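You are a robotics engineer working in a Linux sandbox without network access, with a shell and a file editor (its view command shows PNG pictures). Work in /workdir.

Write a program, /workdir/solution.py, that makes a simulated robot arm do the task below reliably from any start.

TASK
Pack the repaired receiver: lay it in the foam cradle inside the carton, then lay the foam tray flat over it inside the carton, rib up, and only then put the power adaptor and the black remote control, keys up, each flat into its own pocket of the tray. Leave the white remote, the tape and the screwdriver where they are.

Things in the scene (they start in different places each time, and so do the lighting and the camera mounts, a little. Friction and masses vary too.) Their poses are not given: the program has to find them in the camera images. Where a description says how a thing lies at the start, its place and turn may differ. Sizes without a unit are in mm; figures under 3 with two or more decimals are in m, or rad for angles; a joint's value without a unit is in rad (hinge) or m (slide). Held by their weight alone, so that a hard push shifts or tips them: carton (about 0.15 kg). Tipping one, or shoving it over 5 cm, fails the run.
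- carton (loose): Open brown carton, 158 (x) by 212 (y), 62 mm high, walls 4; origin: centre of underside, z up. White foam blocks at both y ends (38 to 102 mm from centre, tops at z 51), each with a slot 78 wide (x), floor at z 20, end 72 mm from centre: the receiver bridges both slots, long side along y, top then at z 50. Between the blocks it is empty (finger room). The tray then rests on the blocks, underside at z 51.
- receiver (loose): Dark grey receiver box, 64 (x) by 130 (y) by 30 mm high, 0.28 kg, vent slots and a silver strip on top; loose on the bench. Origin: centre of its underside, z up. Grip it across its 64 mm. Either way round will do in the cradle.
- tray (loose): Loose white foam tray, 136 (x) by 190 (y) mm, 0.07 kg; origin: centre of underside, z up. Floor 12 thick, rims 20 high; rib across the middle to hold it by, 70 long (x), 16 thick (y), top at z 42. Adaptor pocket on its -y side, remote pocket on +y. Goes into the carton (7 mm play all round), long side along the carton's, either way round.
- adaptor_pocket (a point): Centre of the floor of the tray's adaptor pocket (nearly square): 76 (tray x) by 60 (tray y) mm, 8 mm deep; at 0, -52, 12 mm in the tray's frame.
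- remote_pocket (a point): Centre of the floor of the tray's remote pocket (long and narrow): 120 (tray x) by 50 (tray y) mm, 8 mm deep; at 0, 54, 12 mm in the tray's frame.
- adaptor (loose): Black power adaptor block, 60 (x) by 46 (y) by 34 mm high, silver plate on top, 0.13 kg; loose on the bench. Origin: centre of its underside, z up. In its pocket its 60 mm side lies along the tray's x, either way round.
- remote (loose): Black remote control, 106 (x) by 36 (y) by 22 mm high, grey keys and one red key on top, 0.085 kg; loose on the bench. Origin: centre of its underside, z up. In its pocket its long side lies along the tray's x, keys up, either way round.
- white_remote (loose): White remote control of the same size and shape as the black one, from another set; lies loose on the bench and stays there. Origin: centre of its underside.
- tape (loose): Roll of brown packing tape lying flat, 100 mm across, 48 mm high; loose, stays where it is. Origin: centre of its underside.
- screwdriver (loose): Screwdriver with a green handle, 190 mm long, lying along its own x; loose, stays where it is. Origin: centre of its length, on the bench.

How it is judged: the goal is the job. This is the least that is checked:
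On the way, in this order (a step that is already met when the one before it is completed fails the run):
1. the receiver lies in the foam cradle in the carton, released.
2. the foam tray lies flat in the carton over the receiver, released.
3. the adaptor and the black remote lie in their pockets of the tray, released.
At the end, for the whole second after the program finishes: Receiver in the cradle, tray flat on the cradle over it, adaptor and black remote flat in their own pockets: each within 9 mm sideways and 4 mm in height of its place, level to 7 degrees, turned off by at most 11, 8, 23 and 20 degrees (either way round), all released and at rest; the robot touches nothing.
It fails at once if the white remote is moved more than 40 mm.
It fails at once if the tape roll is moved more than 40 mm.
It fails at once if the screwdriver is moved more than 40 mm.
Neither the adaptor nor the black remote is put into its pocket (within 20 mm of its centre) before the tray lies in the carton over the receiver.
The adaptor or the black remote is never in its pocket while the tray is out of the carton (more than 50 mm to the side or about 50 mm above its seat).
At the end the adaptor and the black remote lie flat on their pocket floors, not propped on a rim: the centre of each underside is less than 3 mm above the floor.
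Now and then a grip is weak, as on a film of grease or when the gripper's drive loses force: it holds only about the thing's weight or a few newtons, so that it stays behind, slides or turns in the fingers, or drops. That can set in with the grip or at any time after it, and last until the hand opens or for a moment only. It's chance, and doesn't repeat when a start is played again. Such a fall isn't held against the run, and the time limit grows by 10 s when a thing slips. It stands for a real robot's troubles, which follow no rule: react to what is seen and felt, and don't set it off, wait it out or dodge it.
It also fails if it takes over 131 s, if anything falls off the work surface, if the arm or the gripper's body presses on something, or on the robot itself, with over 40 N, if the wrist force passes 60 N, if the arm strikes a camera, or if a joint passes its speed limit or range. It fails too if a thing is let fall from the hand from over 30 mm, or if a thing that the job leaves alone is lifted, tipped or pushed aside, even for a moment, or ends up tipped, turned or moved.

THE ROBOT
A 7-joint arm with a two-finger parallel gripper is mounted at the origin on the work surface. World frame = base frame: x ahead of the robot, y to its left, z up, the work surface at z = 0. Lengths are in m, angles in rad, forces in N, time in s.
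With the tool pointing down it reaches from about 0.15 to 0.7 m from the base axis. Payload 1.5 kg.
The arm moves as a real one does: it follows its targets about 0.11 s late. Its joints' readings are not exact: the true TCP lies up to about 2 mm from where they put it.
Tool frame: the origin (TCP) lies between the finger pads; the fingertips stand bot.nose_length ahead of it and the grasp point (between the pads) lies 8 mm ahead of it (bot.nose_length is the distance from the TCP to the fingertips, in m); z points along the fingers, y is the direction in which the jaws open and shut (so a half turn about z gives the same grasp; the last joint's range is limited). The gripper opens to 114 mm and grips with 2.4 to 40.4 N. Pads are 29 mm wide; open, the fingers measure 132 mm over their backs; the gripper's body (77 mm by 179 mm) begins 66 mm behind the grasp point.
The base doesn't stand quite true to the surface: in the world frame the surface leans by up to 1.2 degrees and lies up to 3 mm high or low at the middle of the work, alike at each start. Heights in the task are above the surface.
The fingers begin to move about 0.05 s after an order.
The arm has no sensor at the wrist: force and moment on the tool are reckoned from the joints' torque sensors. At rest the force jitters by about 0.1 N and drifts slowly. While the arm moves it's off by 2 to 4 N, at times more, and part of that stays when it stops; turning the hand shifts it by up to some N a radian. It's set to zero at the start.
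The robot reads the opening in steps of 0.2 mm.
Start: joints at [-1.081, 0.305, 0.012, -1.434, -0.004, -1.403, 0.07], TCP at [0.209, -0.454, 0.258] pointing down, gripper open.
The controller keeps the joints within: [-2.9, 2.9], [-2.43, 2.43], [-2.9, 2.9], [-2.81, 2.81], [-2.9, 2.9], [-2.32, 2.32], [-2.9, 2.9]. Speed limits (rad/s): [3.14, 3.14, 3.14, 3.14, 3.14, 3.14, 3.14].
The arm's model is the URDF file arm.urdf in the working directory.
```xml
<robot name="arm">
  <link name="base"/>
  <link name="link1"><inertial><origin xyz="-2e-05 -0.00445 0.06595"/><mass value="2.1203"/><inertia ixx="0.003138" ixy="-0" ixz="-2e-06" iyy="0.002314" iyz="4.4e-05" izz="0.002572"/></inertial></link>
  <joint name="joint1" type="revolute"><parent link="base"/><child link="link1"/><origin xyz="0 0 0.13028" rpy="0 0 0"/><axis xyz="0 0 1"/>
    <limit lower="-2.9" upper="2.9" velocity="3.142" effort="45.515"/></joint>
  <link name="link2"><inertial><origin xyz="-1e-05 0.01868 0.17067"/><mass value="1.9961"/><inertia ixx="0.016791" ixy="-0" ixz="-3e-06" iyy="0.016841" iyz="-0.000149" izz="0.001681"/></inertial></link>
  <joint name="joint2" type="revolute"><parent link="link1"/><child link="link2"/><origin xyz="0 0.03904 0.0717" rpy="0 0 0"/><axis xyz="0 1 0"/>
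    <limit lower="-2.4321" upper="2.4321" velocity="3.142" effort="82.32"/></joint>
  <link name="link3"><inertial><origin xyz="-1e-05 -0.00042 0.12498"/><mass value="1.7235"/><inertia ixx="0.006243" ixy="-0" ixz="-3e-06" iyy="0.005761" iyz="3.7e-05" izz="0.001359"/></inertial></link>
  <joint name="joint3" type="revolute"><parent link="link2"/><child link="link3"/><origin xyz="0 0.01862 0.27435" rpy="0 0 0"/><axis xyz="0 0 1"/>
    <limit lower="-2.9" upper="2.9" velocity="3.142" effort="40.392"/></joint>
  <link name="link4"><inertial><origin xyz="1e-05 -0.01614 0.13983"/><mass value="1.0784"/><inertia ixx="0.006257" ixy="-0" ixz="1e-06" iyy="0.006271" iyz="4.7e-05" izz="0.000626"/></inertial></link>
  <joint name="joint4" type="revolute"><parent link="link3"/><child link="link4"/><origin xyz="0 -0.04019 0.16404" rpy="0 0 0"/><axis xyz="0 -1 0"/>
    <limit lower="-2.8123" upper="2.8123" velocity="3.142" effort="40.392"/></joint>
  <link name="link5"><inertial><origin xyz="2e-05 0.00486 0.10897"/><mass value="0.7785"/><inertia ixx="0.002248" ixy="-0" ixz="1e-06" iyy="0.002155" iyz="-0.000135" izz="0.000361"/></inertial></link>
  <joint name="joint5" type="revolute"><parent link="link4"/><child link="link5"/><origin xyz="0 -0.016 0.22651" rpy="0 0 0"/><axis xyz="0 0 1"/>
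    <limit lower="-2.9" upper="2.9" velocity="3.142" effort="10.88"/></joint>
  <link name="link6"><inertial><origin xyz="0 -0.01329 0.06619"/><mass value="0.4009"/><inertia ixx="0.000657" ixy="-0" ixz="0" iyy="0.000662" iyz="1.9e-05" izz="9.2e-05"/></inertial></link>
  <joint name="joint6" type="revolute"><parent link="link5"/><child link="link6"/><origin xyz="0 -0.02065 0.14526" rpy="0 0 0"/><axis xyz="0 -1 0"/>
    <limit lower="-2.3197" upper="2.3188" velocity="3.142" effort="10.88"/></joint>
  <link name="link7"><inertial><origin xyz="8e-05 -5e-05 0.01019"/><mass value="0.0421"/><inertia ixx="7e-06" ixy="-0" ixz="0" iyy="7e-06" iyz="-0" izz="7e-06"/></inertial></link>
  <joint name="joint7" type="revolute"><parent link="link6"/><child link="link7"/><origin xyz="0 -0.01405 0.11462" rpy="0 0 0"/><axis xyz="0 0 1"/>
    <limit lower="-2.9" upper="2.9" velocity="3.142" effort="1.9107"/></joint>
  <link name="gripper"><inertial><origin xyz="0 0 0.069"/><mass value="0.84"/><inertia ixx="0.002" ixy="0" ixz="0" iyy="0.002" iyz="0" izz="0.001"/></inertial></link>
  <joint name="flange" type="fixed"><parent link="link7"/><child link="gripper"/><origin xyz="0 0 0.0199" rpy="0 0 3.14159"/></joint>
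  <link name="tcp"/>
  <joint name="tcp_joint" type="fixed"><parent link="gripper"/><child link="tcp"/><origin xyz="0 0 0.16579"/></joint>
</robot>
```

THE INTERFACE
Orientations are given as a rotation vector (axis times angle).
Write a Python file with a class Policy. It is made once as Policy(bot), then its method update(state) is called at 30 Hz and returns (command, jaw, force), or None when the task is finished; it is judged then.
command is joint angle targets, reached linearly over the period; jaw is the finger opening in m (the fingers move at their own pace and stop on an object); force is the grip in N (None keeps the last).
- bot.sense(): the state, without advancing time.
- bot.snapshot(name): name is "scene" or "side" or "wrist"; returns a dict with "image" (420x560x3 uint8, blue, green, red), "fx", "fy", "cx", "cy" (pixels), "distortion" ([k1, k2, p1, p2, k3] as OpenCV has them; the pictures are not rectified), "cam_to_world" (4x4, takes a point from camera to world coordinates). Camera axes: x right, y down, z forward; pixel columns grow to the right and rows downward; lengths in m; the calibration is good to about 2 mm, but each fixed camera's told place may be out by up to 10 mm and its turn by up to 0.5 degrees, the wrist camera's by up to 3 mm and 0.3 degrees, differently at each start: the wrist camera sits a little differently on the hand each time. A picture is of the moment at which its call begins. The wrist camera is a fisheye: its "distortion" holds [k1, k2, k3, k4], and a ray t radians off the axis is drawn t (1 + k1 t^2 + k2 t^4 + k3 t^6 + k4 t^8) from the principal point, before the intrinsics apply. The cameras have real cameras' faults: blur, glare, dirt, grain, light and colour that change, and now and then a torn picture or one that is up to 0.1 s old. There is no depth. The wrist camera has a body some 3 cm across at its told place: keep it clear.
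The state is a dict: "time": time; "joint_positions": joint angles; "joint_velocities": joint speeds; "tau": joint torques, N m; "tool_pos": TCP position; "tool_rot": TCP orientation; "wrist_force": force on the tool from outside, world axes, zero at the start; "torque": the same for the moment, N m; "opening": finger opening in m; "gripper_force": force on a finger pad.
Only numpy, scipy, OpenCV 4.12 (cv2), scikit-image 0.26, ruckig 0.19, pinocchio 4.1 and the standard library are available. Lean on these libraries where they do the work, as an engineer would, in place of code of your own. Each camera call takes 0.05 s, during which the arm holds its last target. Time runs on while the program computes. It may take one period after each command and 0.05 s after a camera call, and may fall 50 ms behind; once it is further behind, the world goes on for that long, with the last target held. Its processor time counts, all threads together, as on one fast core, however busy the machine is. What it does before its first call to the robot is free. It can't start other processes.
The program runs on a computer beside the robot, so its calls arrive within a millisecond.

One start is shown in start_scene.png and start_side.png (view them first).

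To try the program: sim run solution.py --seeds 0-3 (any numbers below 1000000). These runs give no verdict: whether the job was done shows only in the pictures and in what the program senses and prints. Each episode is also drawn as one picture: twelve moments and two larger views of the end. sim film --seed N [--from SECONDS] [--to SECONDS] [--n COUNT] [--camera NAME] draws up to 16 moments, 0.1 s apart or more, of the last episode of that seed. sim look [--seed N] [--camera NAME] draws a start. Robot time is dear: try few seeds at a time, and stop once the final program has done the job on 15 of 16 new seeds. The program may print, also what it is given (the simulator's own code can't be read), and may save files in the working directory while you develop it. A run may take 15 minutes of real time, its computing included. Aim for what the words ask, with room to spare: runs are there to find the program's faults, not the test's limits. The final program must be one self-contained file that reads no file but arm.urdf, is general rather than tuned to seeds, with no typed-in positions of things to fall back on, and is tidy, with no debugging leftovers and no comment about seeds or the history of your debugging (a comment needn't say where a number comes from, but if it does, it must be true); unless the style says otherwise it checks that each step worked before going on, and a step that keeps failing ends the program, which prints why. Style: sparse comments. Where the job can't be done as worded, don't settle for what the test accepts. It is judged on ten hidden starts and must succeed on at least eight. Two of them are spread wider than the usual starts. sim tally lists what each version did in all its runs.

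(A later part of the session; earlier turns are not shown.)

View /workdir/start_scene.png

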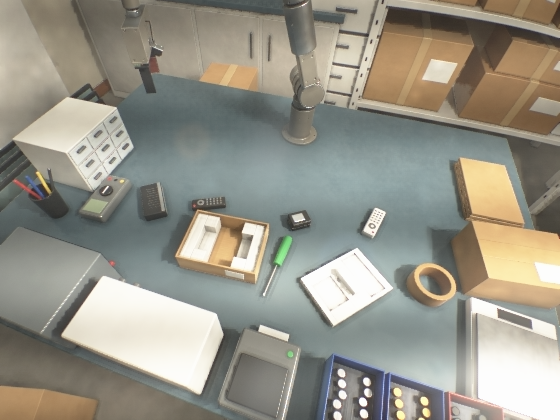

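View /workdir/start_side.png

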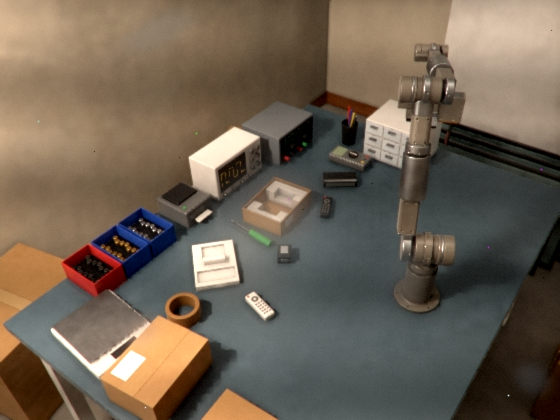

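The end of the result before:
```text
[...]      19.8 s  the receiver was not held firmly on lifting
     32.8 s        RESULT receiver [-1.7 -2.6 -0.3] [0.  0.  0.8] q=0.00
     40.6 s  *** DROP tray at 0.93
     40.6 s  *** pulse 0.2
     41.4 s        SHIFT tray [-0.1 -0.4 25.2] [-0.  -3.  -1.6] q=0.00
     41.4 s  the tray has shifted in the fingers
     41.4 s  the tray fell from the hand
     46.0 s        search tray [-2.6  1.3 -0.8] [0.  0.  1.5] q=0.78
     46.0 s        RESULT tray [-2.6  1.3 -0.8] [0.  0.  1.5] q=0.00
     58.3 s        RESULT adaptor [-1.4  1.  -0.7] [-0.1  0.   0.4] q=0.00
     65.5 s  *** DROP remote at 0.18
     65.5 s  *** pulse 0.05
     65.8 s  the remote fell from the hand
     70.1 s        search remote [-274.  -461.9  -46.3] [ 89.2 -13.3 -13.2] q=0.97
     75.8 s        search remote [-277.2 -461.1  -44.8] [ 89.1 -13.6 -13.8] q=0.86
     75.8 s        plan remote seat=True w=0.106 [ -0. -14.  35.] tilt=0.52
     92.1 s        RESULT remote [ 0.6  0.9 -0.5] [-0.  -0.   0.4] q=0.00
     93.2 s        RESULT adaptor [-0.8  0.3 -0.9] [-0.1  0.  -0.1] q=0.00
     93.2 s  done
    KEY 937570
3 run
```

```bash
cd /workdir && sed -n '/def recheck/,/def plan/p' solution.py; sed -n '/def pack/,$p' solution.py; grep -n '#' solution.py; python3 -m pyflakes solution.py 2>&1 | head; sim --help | head -30
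```

```text
    def recheck(self, name, views, sigma=CLOSE, reach=0.008, shifts=(0,)):
        """Update a thing's pose and that of what lies in it. Returns how well it was seen there."""
        old = self.poses[name]
        tries = [self.refine(name, old @ frame(s), views, sigma, reach) for s in lattice(shifts, shifts, [0])]
        new, quality = max(tries, key=lambda found: found[1])
        trust = np.clip((quality - 0.3) / 0.25, 0, 1)
        change = old @ pin.exp6(pin.log6(inv(old) @ new) * trust).homogeneous @ inv(old)
        for other in {name, *(n for n in self.packed if name in ("carton", SEATS[n][0]))}:
            self.poses[other] = change @ self.poses[other]
        return quality

    def find_fallen(self, name, views, near):
        """The best pose for the thing near a place, any way up and on top of anything, and its score."""
        shape = SHAPES[name]
        faces = FACES[::2] if name in DARK else FACES[:1]
        halves = np.vstack([np.zeros(3), np.pi * np.eye(3)[0 if name in DARK else 2:]])

        def turned(pose, rotvec):
            return pose @ frame(shape.centre, rotvec) @ frame(-shape.centre)

        def scored(guess, sigma=(0.01, 0.012, 0.2, 0.15), reach=0.012, bare=True):
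            pose, quality = self.refine(name, guess, views, sigma, reach, bare)
            bonus = self.plausible(name, pose, views)
            if bonus is None:
                return -1, pose
            points = apply(pose, shape.points)
            height = apply(inv(self.bench), points)[:, 2].min()
            if not bare:
                beside, inside = (any(s.touches(p, points, m) for s, p in self.bodies(name)) for m in (0.005, -0.005))
                bonus -= 0.1 * (height > 0.007 and not beside) + 0.15 * inside
                if name in DARK:
                    bonus += 0.15 * marking(views, self.mount, shape, pose)
            return quality + bonus + 20 * min(height + 0.004, 0), pose

        def same_box(a, b):
            gap = frame(-shape.centre) @ inv(a) @ b @ frame(shape.centre)
            return np.linalg.norm(gap[:3, 3]) < 0.006 and np.abs(gap.diagonal()).min() > 0.99

        def best(found, count):
            poses = []
            for _, pose in sorted(found, key=lambda f: -f[0]):
                if len(poses) < count and not any(same_box(p, pose) for p in poses):
                    poses.append(pose)
            return poses

        def flattened(pose):
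            own = inv(self.bench) @ pose
            face = max(FACES, key=lambda f: f[2, :3] @ own[2, :3])
            lying, size = shape.lying(face)
            x, y, z = apply(own, shape.centre) - (0, 0, size[2] / 2)
            return self.bench @ frame((x, y, z * (z > 0.008)), (0, 0, yaw_of(own @ inv(face)))) @ lying

        # First the plain box, then which way round it is by its marks; lying flat is the likelier.
        boxes = []
        for face in faces:
            lying, size = shape.lying(face)
            for level in (0, 0.022, 0.045, 0.068) if size[2] < 0.07 else (0,):
                guesses = outlines(views, self.mount, raised(self.bench, level), size if name in DARK else TRAY_SLAB,
                                   (near[:2] - 0.2, near[:2] + 0.2), 12)
                guesses = [g @ lying for g in guesses if self.plausible(name, g @ lying, views) is not None]
                boxes += map(scored, guesses[:3])
        tips = np.vstack([np.eye(3)[:2], -np.eye(3)[:2]])
        for angle in (0.35, np.pi / 2, 0.35) if name in DARK else (0.35, 0.35):
            boxes += [scored(turned(pose, angle * tip)) for pose in best(boxes, 2) for tip in tips]
        found = []
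        for pose in best(boxes, 3):
            found += [scored(turned(pose, r), (0.003, 0.003, 0.05, 0.04), 0.006, False) for r in halves]
        flat = [turned(p, r) for p in map(flattened, best(found, 2)) for r in halves]
        flat += [turned(self.seat(name), r) for r in halves[[0, -1]]]
        found += [(score + 0.07, pose) for score, pose in (scored(p, CLOSE, 0.008, False) for p in flat)]
        return max(found, key=lambda f: f[0] - 0.015 * tilt_of(f[1]))

    def search(self, name):
        near = self.poses.pop(name)[:3, 3]
        self.packed = [n for n in self.packed if n != name]
        self.undisturbed = False
        sure, fair = (1.04, 0.55) if name in DARK else (0.6, 0.3)
        views = []
        for oblique in (False, True):
            radius, bearing = np.clip(np.hypot(*near[:2]), 0.3, 0.62), np.arctan2(near[1], near[0])
            side = 1 if cylindrical(self.target())[3] > 0 else -1
            places = [(radius, bearing - side * s * 0.04, 0.19, side * s * 1.2) for s in (1, 0, -1)]
            if oblique:
                edge = 0.38 / radius
                places = [(max(radius - back, 0.22), np.clip(bearing + side * s * 0.17 / radius, -edge, edge), 0.24,
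                           side * s * 0.3) for back, s in ((0, 1), (0.19, 0), (0, -1))]
            for place in places:
                yield from self.travel(hand_pose(*place))
                views.append((yield from self.look()))
            self.recheck("carton", views, (0.012, 0.001, 0.003, 0.1), 0.016, (-0.025, 0, 0.025))
            if "tray" in self.packed:
                self.recheck("tray", views)
            score, pose = self.find_fallen(name, views, near)
            if score > (fair if oblique else sure):
                self.poses[name] = pose
                self.clutter.update(views, self.mount, self.bench, self.bodies())
                return
            if score > fair:
                near = pose[:3, 3]
        raise Failure(f"the {name} can't be found again")

    def shifted_grasp(self, name, view):
        """The grasp as the view shows it if the thing has clearly slipped in the fingers, else None."""
        def attempt(start, sigma):
            def pose(x):
                return frame(x[:3] + start[:3], x[3:] + start[3:]) @ inv(self.grasp)
            x, quality, count = fit([view], [SHAPES[name]], lambda x: ([view.tool @ pose(x)], self.mount), sigma)
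            return quality[0] * min(count[0] / 30, 1), inv(pose(x))

        if unmoved(self.gripped, view, self.mount, SHAPES[name], self.gripped.tool @ inv(self.grasp)):
            return None
        steady, _ = attempt(np.zeros(6), (0.0015, 0.0015, 0.0015, 0.01, 0.015, 0.02))
        starts = lattice([0], [0], (0.002, 0.01), [0], (-0.5, -0.22, 0, 0.22, 0.5), [0])
        quality, seen = max((attempt(s, (0.003, 0.0015, 0.005, 0.01, 0.1, 0.02)) for s in starts), key=lambda a: a[0])
        slip = inv(seen) @ self.grasp
        # Only a shift across the camera's line of sight is measured well.
        clear = abs(slip[0, 3] + 0.55 * slip[2, 3]) > 0.0033 or tilt_of(slip) > 0.21
        return seen if clear and quality > max(steady + 0.07, 0.5) else None

    # Planning

    def seat(self, name):
        base, offset = SEATS[name]
        return self.poses[base] @ frame(offset)

    def seated(self, name):
        off = inv(self.seat(name)) @ self.poses[name]
        corners = np.abs(off[:2, 3]) + SHAPES[name].size[1::-1] / 2 * abs(np.sin(yaw_of(off)))
        return max(*corners, np.hypot(*off[:2, 3])) < 0.006 and -0.006 < off[2, 3] < 0.003 and tilt_of(off) < 0.07

    def collides(self, name, points):
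        return (apply(inv(self.bench), points)[:, 2].min() < MARGIN
                or any(s.touches(p, points, MARGIN * (self.room == ROOM)) for s, p in self.bodies(name)))

    def plan(self, name, goals):
    def pack(self, name):
        self.packed = [n for n in self.packed if n != name]
        self.regrips, enough = 0, 0.3 if self.undisturbed else 0.5
        for _ in range(7):
            try:
                yield from self.transfer(name, enough)
                astray = False
            except Mishap as mishap:
                self.say(f"the {name} {mishap.args[0]}")
                astray = mishap.astray
            if astray or not (yield from self.inspect(name)):
                yield from self.search(name)
                enough = min(enough - 0.1, 0.3)
            if self.seated(name):
                self.packed.append(name)
                self.say(f"the {name} is in place")
                return
        raise Failure(f"the {name} could not be put in place in seven tries")

    def run(self):
        yield from self.survey()
        for name in SEATS:
            yield from self.pack(name)
        if not (yield from self.inspect("adaptor")):
            yield from self.search("adaptor")
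        if not self.seated("adaptor"):
            yield from self.pack("adaptor")
        self.say("done")
22:ROOM = 0.014  # how much wider than a thing the fingers open to take it
25:BODY_ROW = 305  # the gripper's body fills the wrist picture below this row
27:CLOSE = (0.004, 0.001, 0.003, 0.04)  # doubt of a known pose: sideways, height, tilt, yaw
28:# Hand poses (radius, bearing, height, twist) to look the bench over from; the second round only if in doubt.
33:# In packing order: what each thing goes into, and where.
433:            # The screwdriver's thin shaft hardly shows: take the less teal end of the handle's axis.
557:        self.grasp, self.width = None, None  # the tool's pose in the held thing's frame; the thing's width
559:        self.gripped = None  # a view of the thing in that grasp
579:    # Moving
663:    # Seeing
820:        # First the plain box, then which way round it is by its marks; lying flat is the likelier.
883:        # Only a shift across the camera's line of sight is measured well.
887:    # Planning
983:    # The job
1073:        # A held tray hides the carton.
usage: sim [-h] {run,look,film,tally} ...

positional arguments:
  {run,look,film,tally}

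options:
  -h, --help            show this help message and exit
```

```bash
cd /workdir && python3 - <<'EOF'
s=open('solution.py').read()
a='''        halves = np.vstack([np.zeros(3), np.pi * np.eye(3)[0 if name in DARK else 2:]])
'''
assert a in s
s=s.replace(a,'''        about_z = [(0, 0, 0), (0, 0, np.pi)]
        half_turns = about_z + [(np.pi, 0, 0), (0, np.pi, 0)] if name in DARK else about_z
''').replace("for r in halves[[0, -1]]]","for r in about_z]").replace("for r in halves]","for r in half_turns]")
open('solution.py','w').write(s)
EOF
grep -n halves solution.py; awk 'length>120' solution.py; python3 -c "import sys;sys.path.insert(0,'dev');exec(open('dev/t16.py').read())"; sim run solution.py --seeds 100-103 | tee f1.txt
```

```text
1.1019844793291511 [0.0055 0.0076 1.     0.0007] 5
0.014 0.064 False [-0.     -0.0653  0.0369] 1.0548481814119843 1.3887872695922852
0.6353257097933651 [ 0.0043 -0.0058 -1.      0.0349] 6
0.014 0.036000000000000004 False [-0.0082 -0.      0.0062] 1.0514863783154014 1.7504501342773438
0.6484008195734786 [ 0.0026  0.178  -0.984   0.0271] 6
0.014 0.106 False [0.     0.0057 0.001 ] 0.34468255555919103 2.036825656890869
seed 100: ran (62.43 s, 2.86 s of it while the program computed)
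  peaks (forces smoothed over 0.04 s; joint_speed as a share of its limit): {'wrist_N': 4.57, 'joint_speed': 0.65}
  printed:
     24.9 s  the receiver is in place
     36.9 s  the tray is in place
     47.6 s  the adaptor is in place
     60.0 s  the remote is in place
     61.1 s  done
seed 101: ran (71.46 s, 2.96 s of it while the program computed)
  peaks (forces smoothed over 0.04 s; joint_speed as a share of its limit): {'wrist_N': 10.82, 'joint_speed': 0.65}
  printed:
     24.0 s  the receiver is in place
     35.5 s  the tray is in place
     42.4 s  the adaptor was not held firmly on lifting
     55.7 s  the adaptor is in place
     68.9 s  the remote is in place
     70.2 s  done
seed 102: ran (77.16 s, 3.82 s of it while the program computed)
  peaks (forces smoothed over 0.04 s; joint_speed as a share of its limit): {'wrist_N': 4.52, 'joint_speed': 0.65}
  printed:
     18.5 s  the receiver was not held firmly on lifting
     30.7 s  the receiver is in place
     42.8 s  the tray is in place
     48.4 s  the adaptor was not held firmly on lifting
     60.7 s  the adaptor is in place
     74.6 s  the remote is in place
     75.9 s  done
seed 103: ran (64.27 s, 4.23 s of it while the program computed)
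  peaks (forces smoothed over 0.04 s; joint_speed as a share of its limit): {'wrist_N': 4.85, 'joint_speed': 0.66}
  printed:
     25.7 s  the receiver is in place
     37.6 s  the tray is in place
     50.3 s  the adaptor is in place
     61.8 s  the remote is in place
     63.0 s  done
seed 100 drawn, picture: /workdir/pics/film_60_100.png
seed 101 drawn, picture: /workdir/pics/film_60_101.png
seed 102 drawn, picture: /workdir/pics/film_60_102.png
seed 103 drawn, picture: /workdir/pics/film_60_103.png
4 run
```

```bash
cd /workdir && sim run solution.py --seeds 104-109 | tee f2.txt | grep -v -e printed -e "in place"
```

View /workdir/pics/film_60_101.png

```text
seed 104: ran (65.95 s, 2.27 s of it while the program computed)
  peaks (forces smoothed over 0.04 s; joint_speed as a share of its limit): {'wrist_N': 3.79, 'joint_speed': 0.65}
     29.0 s  the tray was not held firmly on lifting
     64.7 s  done
seed 105: ran (76.04 s, 5.41 s of it while the program computed)
  peaks (forces smoothed over 0.04 s; joint_speed as a share of its limit): {'wrist_N': 4.02, 'joint_speed': 0.67}
     44.5 s  the adaptor fell from the hand
     74.7 s  done
seed 106: ran (61.23 s, 2.39 s of it while the program computed)
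  peaks (forces smoothed over 0.04 s; joint_speed as a share of its limit): {'wrist_N': 4.66, 'joint_speed': 0.65}
     59.9 s  done
seed 107: ran (63.07 s, 4.0 s of it while the program computed)
  peaks (forces smoothed over 0.04 s; joint_speed as a share of its limit): {'wrist_N': 3.96, 'joint_speed': 0.65}
     61.8 s  done
seed 108: ran (64.86 s, 3.06 s of it while the program computed)
  peaks (forces smoothed over 0.04 s; joint_speed as a share of its limit): {'wrist_N': 4.43, 'joint_speed': 0.67}
     63.6 s  done
seed 109: ran (66.22 s, 4.65 s of it while the program computed)
  peaks (forces smoothed over 0.04 s; joint_speed as a share of its limit): {'wrist_N': 4.58, 'joint_speed': 0.66}
     64.9 s  done
seed 104 drawn, picture: /workdir/pics/film_66_104.png
seed 105 drawn, picture: /workdir/pics/film_66_105.png
seed 106 drawn, picture: /workdir/pics/film_66_106.png
seed 107 drawn, picture: /workdir/pics/film_66_107.png
seed 108 drawn, picture: /workdir/pics/film_66_108.png
seed 109 drawn, picture: /workdir/pics/film_66_109.png
6 run
```

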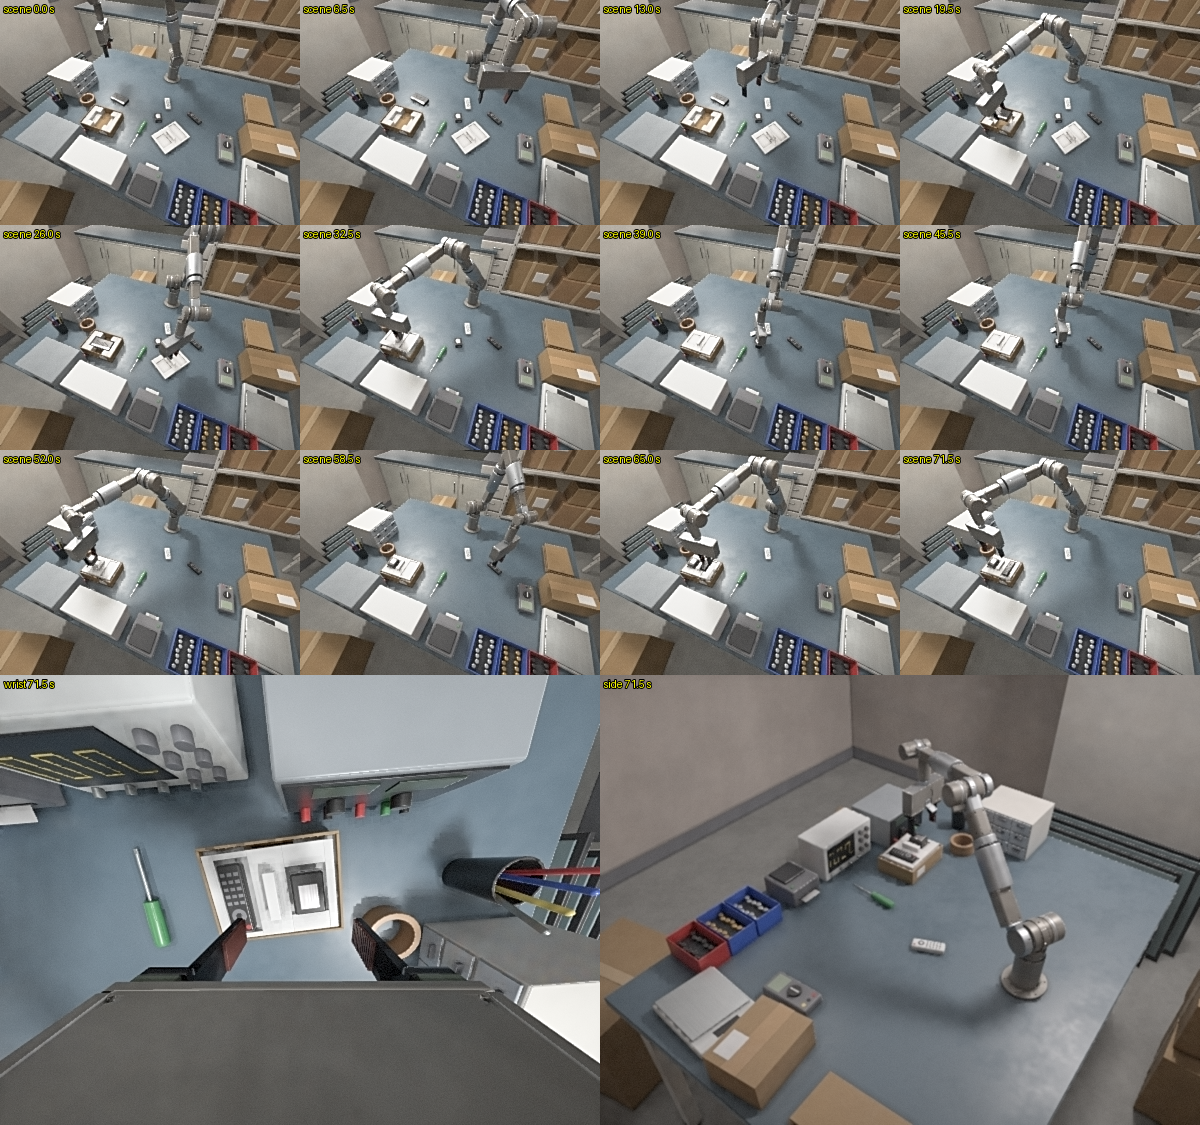

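```bash
cd /workdir && sim run solution.py --seeds 110-115 | tee f3.txt | grep -v -e printed -e "in place" -e drawn; sim tally | tail -4; python3 - <<'EOF'
import cv2,glob,numpy as np
ims=[]
for s in range(100,116):
    f=sorted(glob.glob(f'/workdir/pics/film_*_{s}.png'))[-1];im=cv2.imread(f)[675:,:600][60:330,130:470]
    im=cv2.resize(im,None,fx=1.5,fy=1.5,interpolation=cv2.INTER_CUBIC);cv2.putText(im,str(s),(5,25),0,.8,(0,255,255),2);ims.append(im)
cv2.imwrite('/workdir/m.png',np.vstack([np.hstack(ims[i:i+4]) for i in range(0,16,4)]))
EOF
```

View /workdir/m.png

```text
seed 110: ran (64.39 s, 2.46 s of it while the program computed)
  peaks (forces smoothed over 0.04 s; joint_speed as a share of its limit): {'wrist_N': 5.42, 'joint_speed': 0.65}
     63.1 s  done
seed 111: ran (74.05 s, 2.38 s of it while the program computed)
  peaks (forces smoothed over 0.04 s; joint_speed as a share of its limit): {'wrist_N': 5.26, 'joint_speed': 0.65}
     30.9 s  the tray was not held firmly on lifting
     36.4 s  the tray was not held firmly on lifting
     72.8 s  done
seed 112: ran (72.88 s, 5.73 s of it while the program computed)
  peaks (forces smoothed over 0.04 s; joint_speed as a share of its limit): {'wrist_N': 4.9, 'joint_speed': 0.65}
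     58.2 s  the remote was not held firmly on lifting
     71.6 s  done
seed 113: ran (63.01 s, 2.64 s of it while the program computed)
  peaks (forces smoothed over 0.04 s; joint_speed as a share of its limit): {'wrist_N': 4.52, 'joint_speed': 0.65}
     61.7 s  done
seed 114: ran (65.94 s, 4.21 s of it while the program computed)
  peaks (forces smoothed over 0.04 s; joint_speed as a share of its limit): {'wrist_N': 3.37, 'joint_speed': 0.66}
     64.6 s  done
seed 115: ran (63.44 s, 2.71 s of it while the program computed)
  peaks (forces smoothed over 0.04 s; joint_speed as a share of its limit): {'wrist_N': 5.72, 'joint_speed': 0.65}
     62.1 s  done
6 run
version 9, dev/rundrop.py: 3 runs, on seeds 15,17,21; peak wrist force 9 N, highest fall 79 mm, largest shift of a thing to be left alone 0 mm
version 10, dev/rundrop.py: 4 runs, on seeds 15,18,23-24; peak wrist force 37 N, highest fall 87 mm, largest shift of a thing to be left alone 11 mm
version 11, dev/rundrop.py: 3 runs, on seeds 23,25-26; peak wrist force 5 N, highest fall 86 mm, largest shift of a thing to be left alone 27 mm
version 12, solution.py as it stands: 16 runs, on seeds 100-115; peak wrist force 11 N, highest fall 77 mm, largest shift of a thing to be left alone 0 mm
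```

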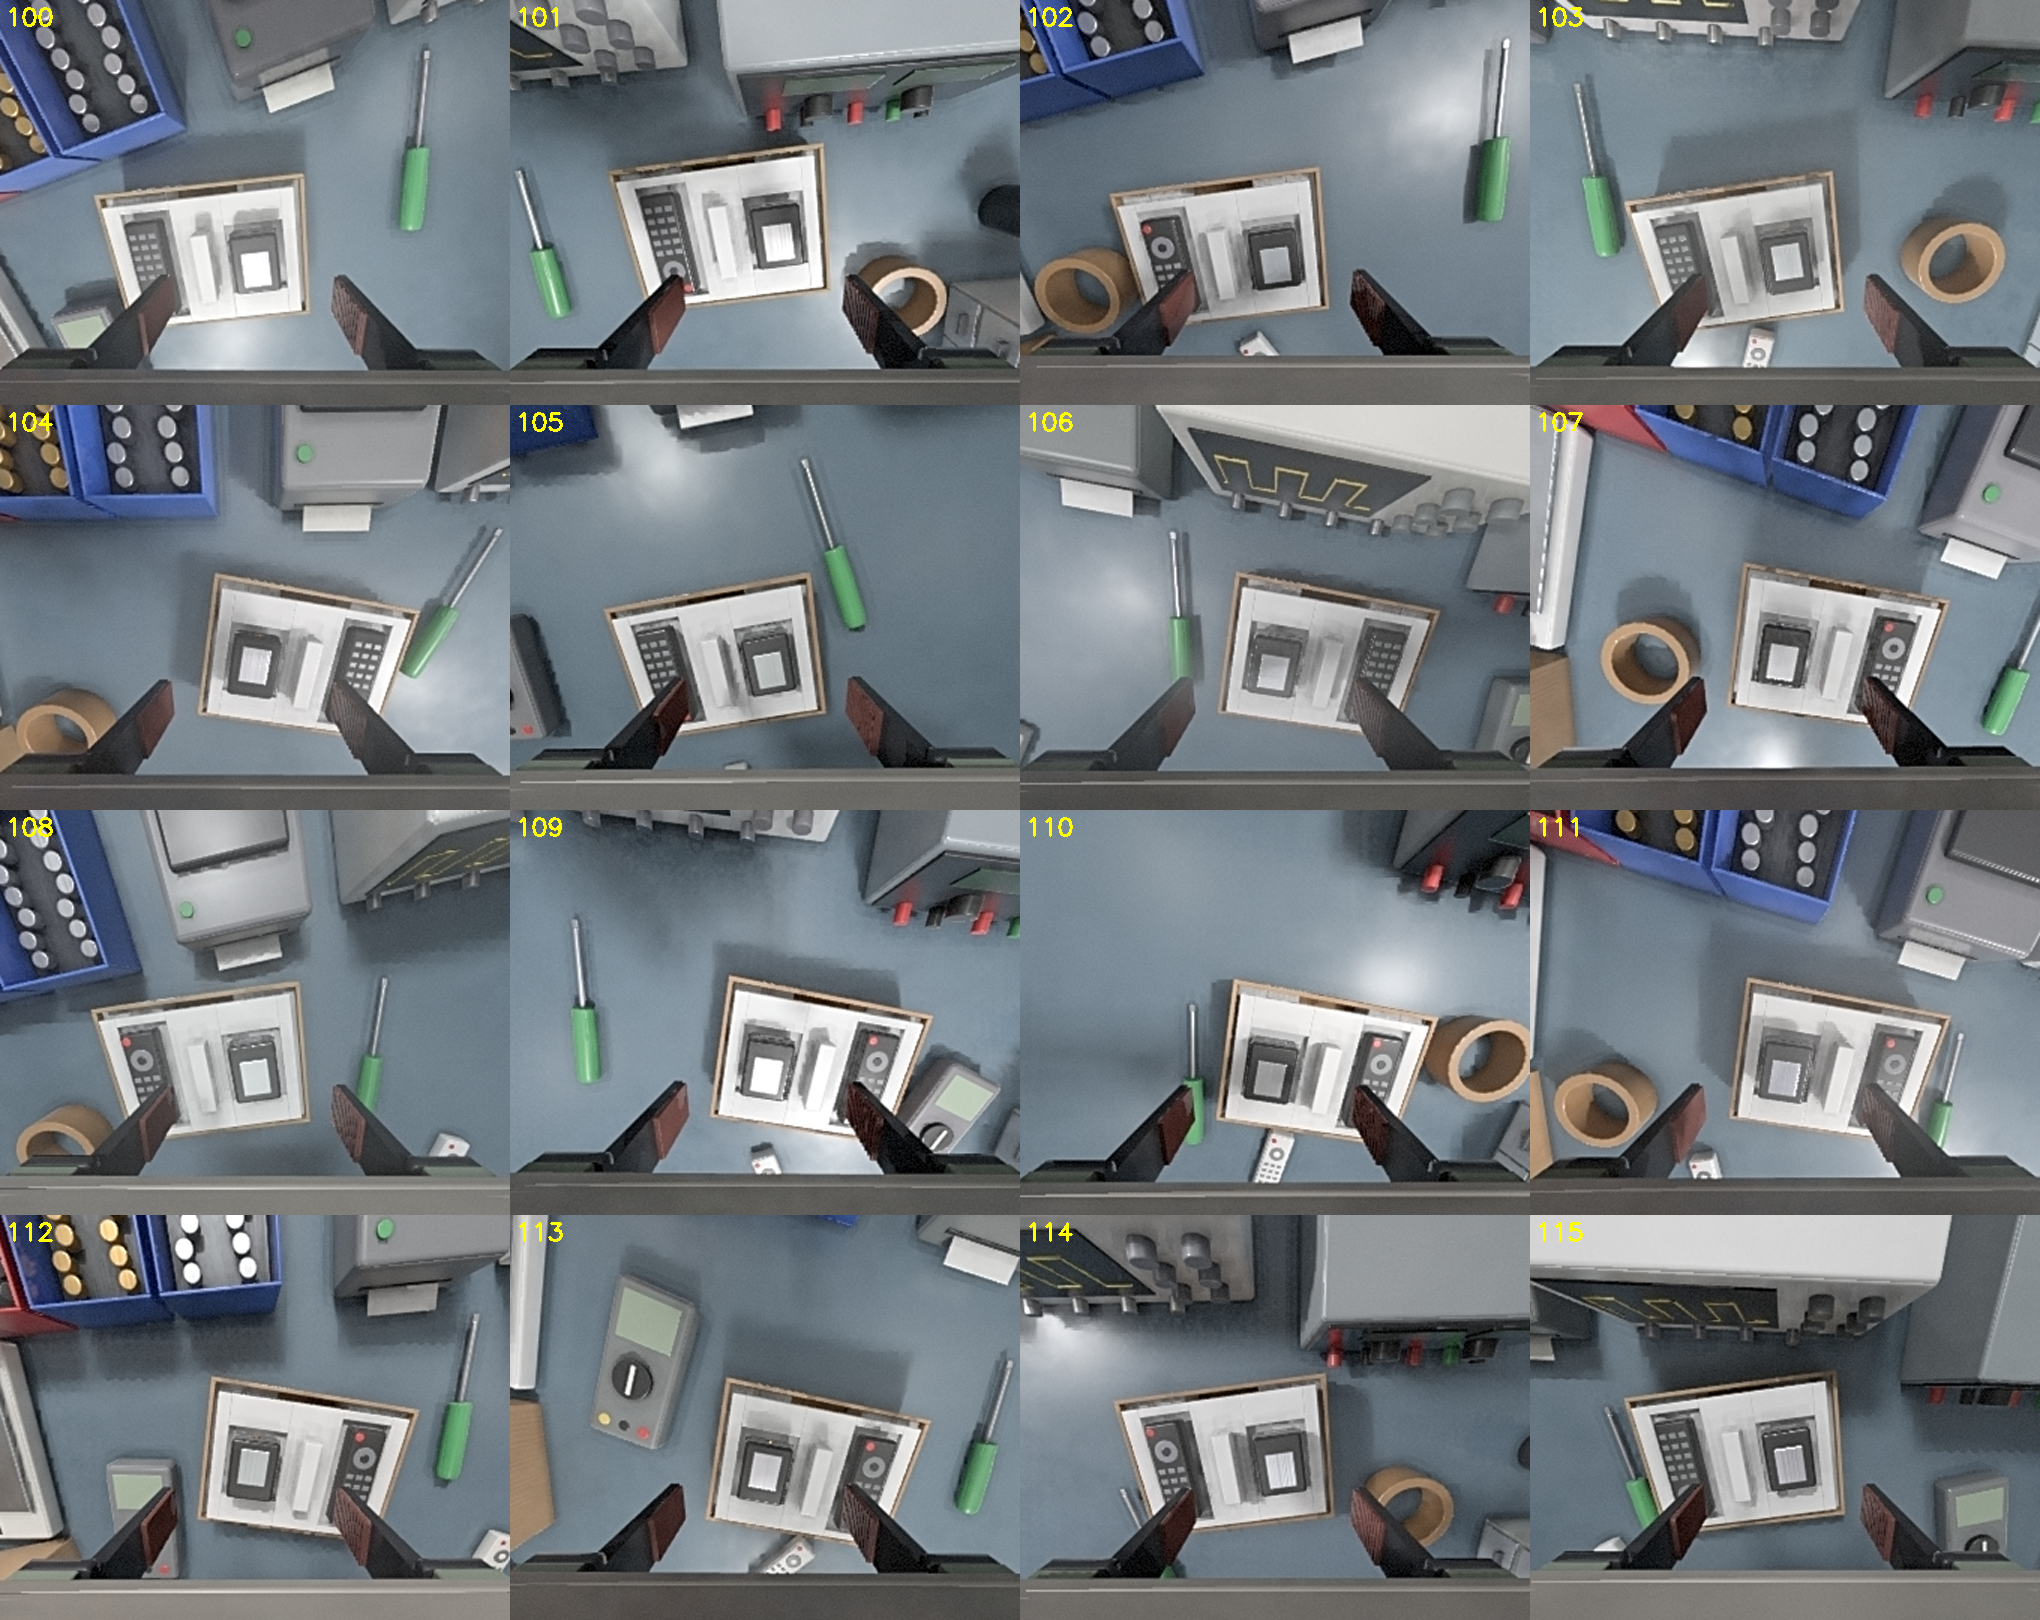

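```bash
cd /workdir && sim film --seed 105 --from 43.2 --to 45.0 --n 12 --camera wrist; cat f2.txt | sed -n '/seed 105: /,/done/p'; wc -l solution.py; grep -n -i -e seed -e pickle -e "open(" solution.py
```

```text
picture: /workdir/pics/part_1_105.png
seed 105: ran (76.04 s, 5.41 s of it while the program computed)
  peaks (forces smoothed over 0.04 s; joint_speed as a share of its limit): {'wrist_N': 4.02, 'joint_speed': 0.67}
  printed:
     25.7 s  the receiver is in place
     37.5 s  the tray is in place
     44.5 s  the adaptor fell from the hand
     62.0 s  the adaptor is in place
     73.6 s  the remote is in place
     74.7 s  done
1120 solution.py
```

View /workdir/pics/part_1_105.png

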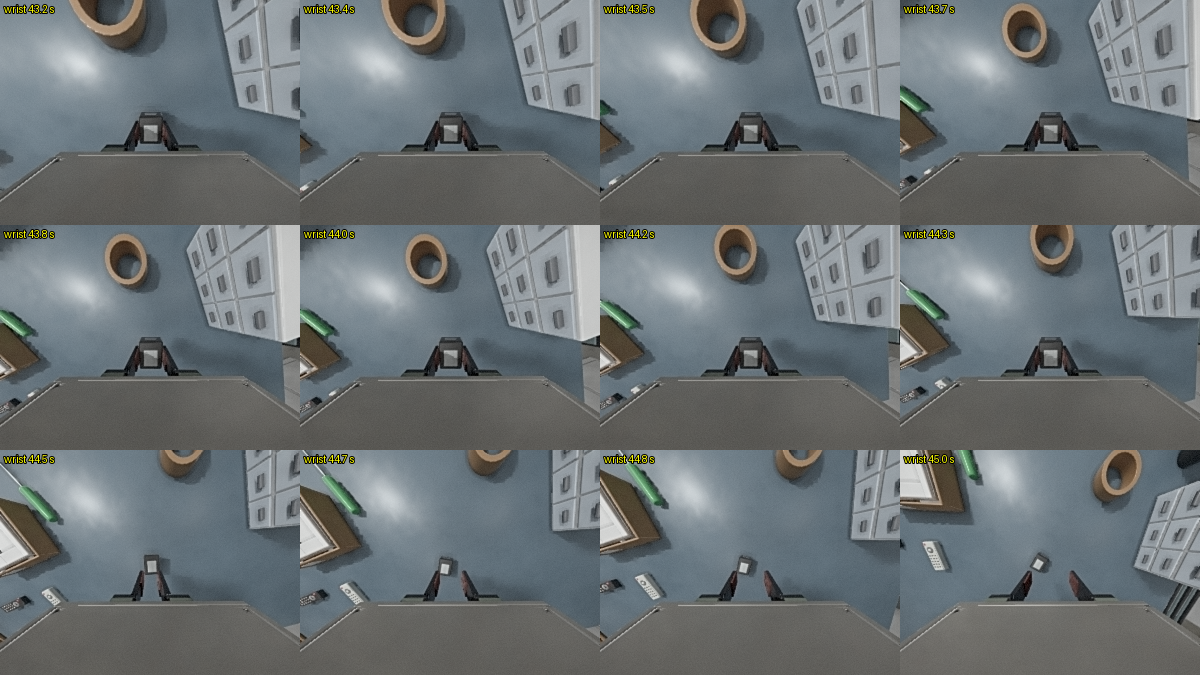

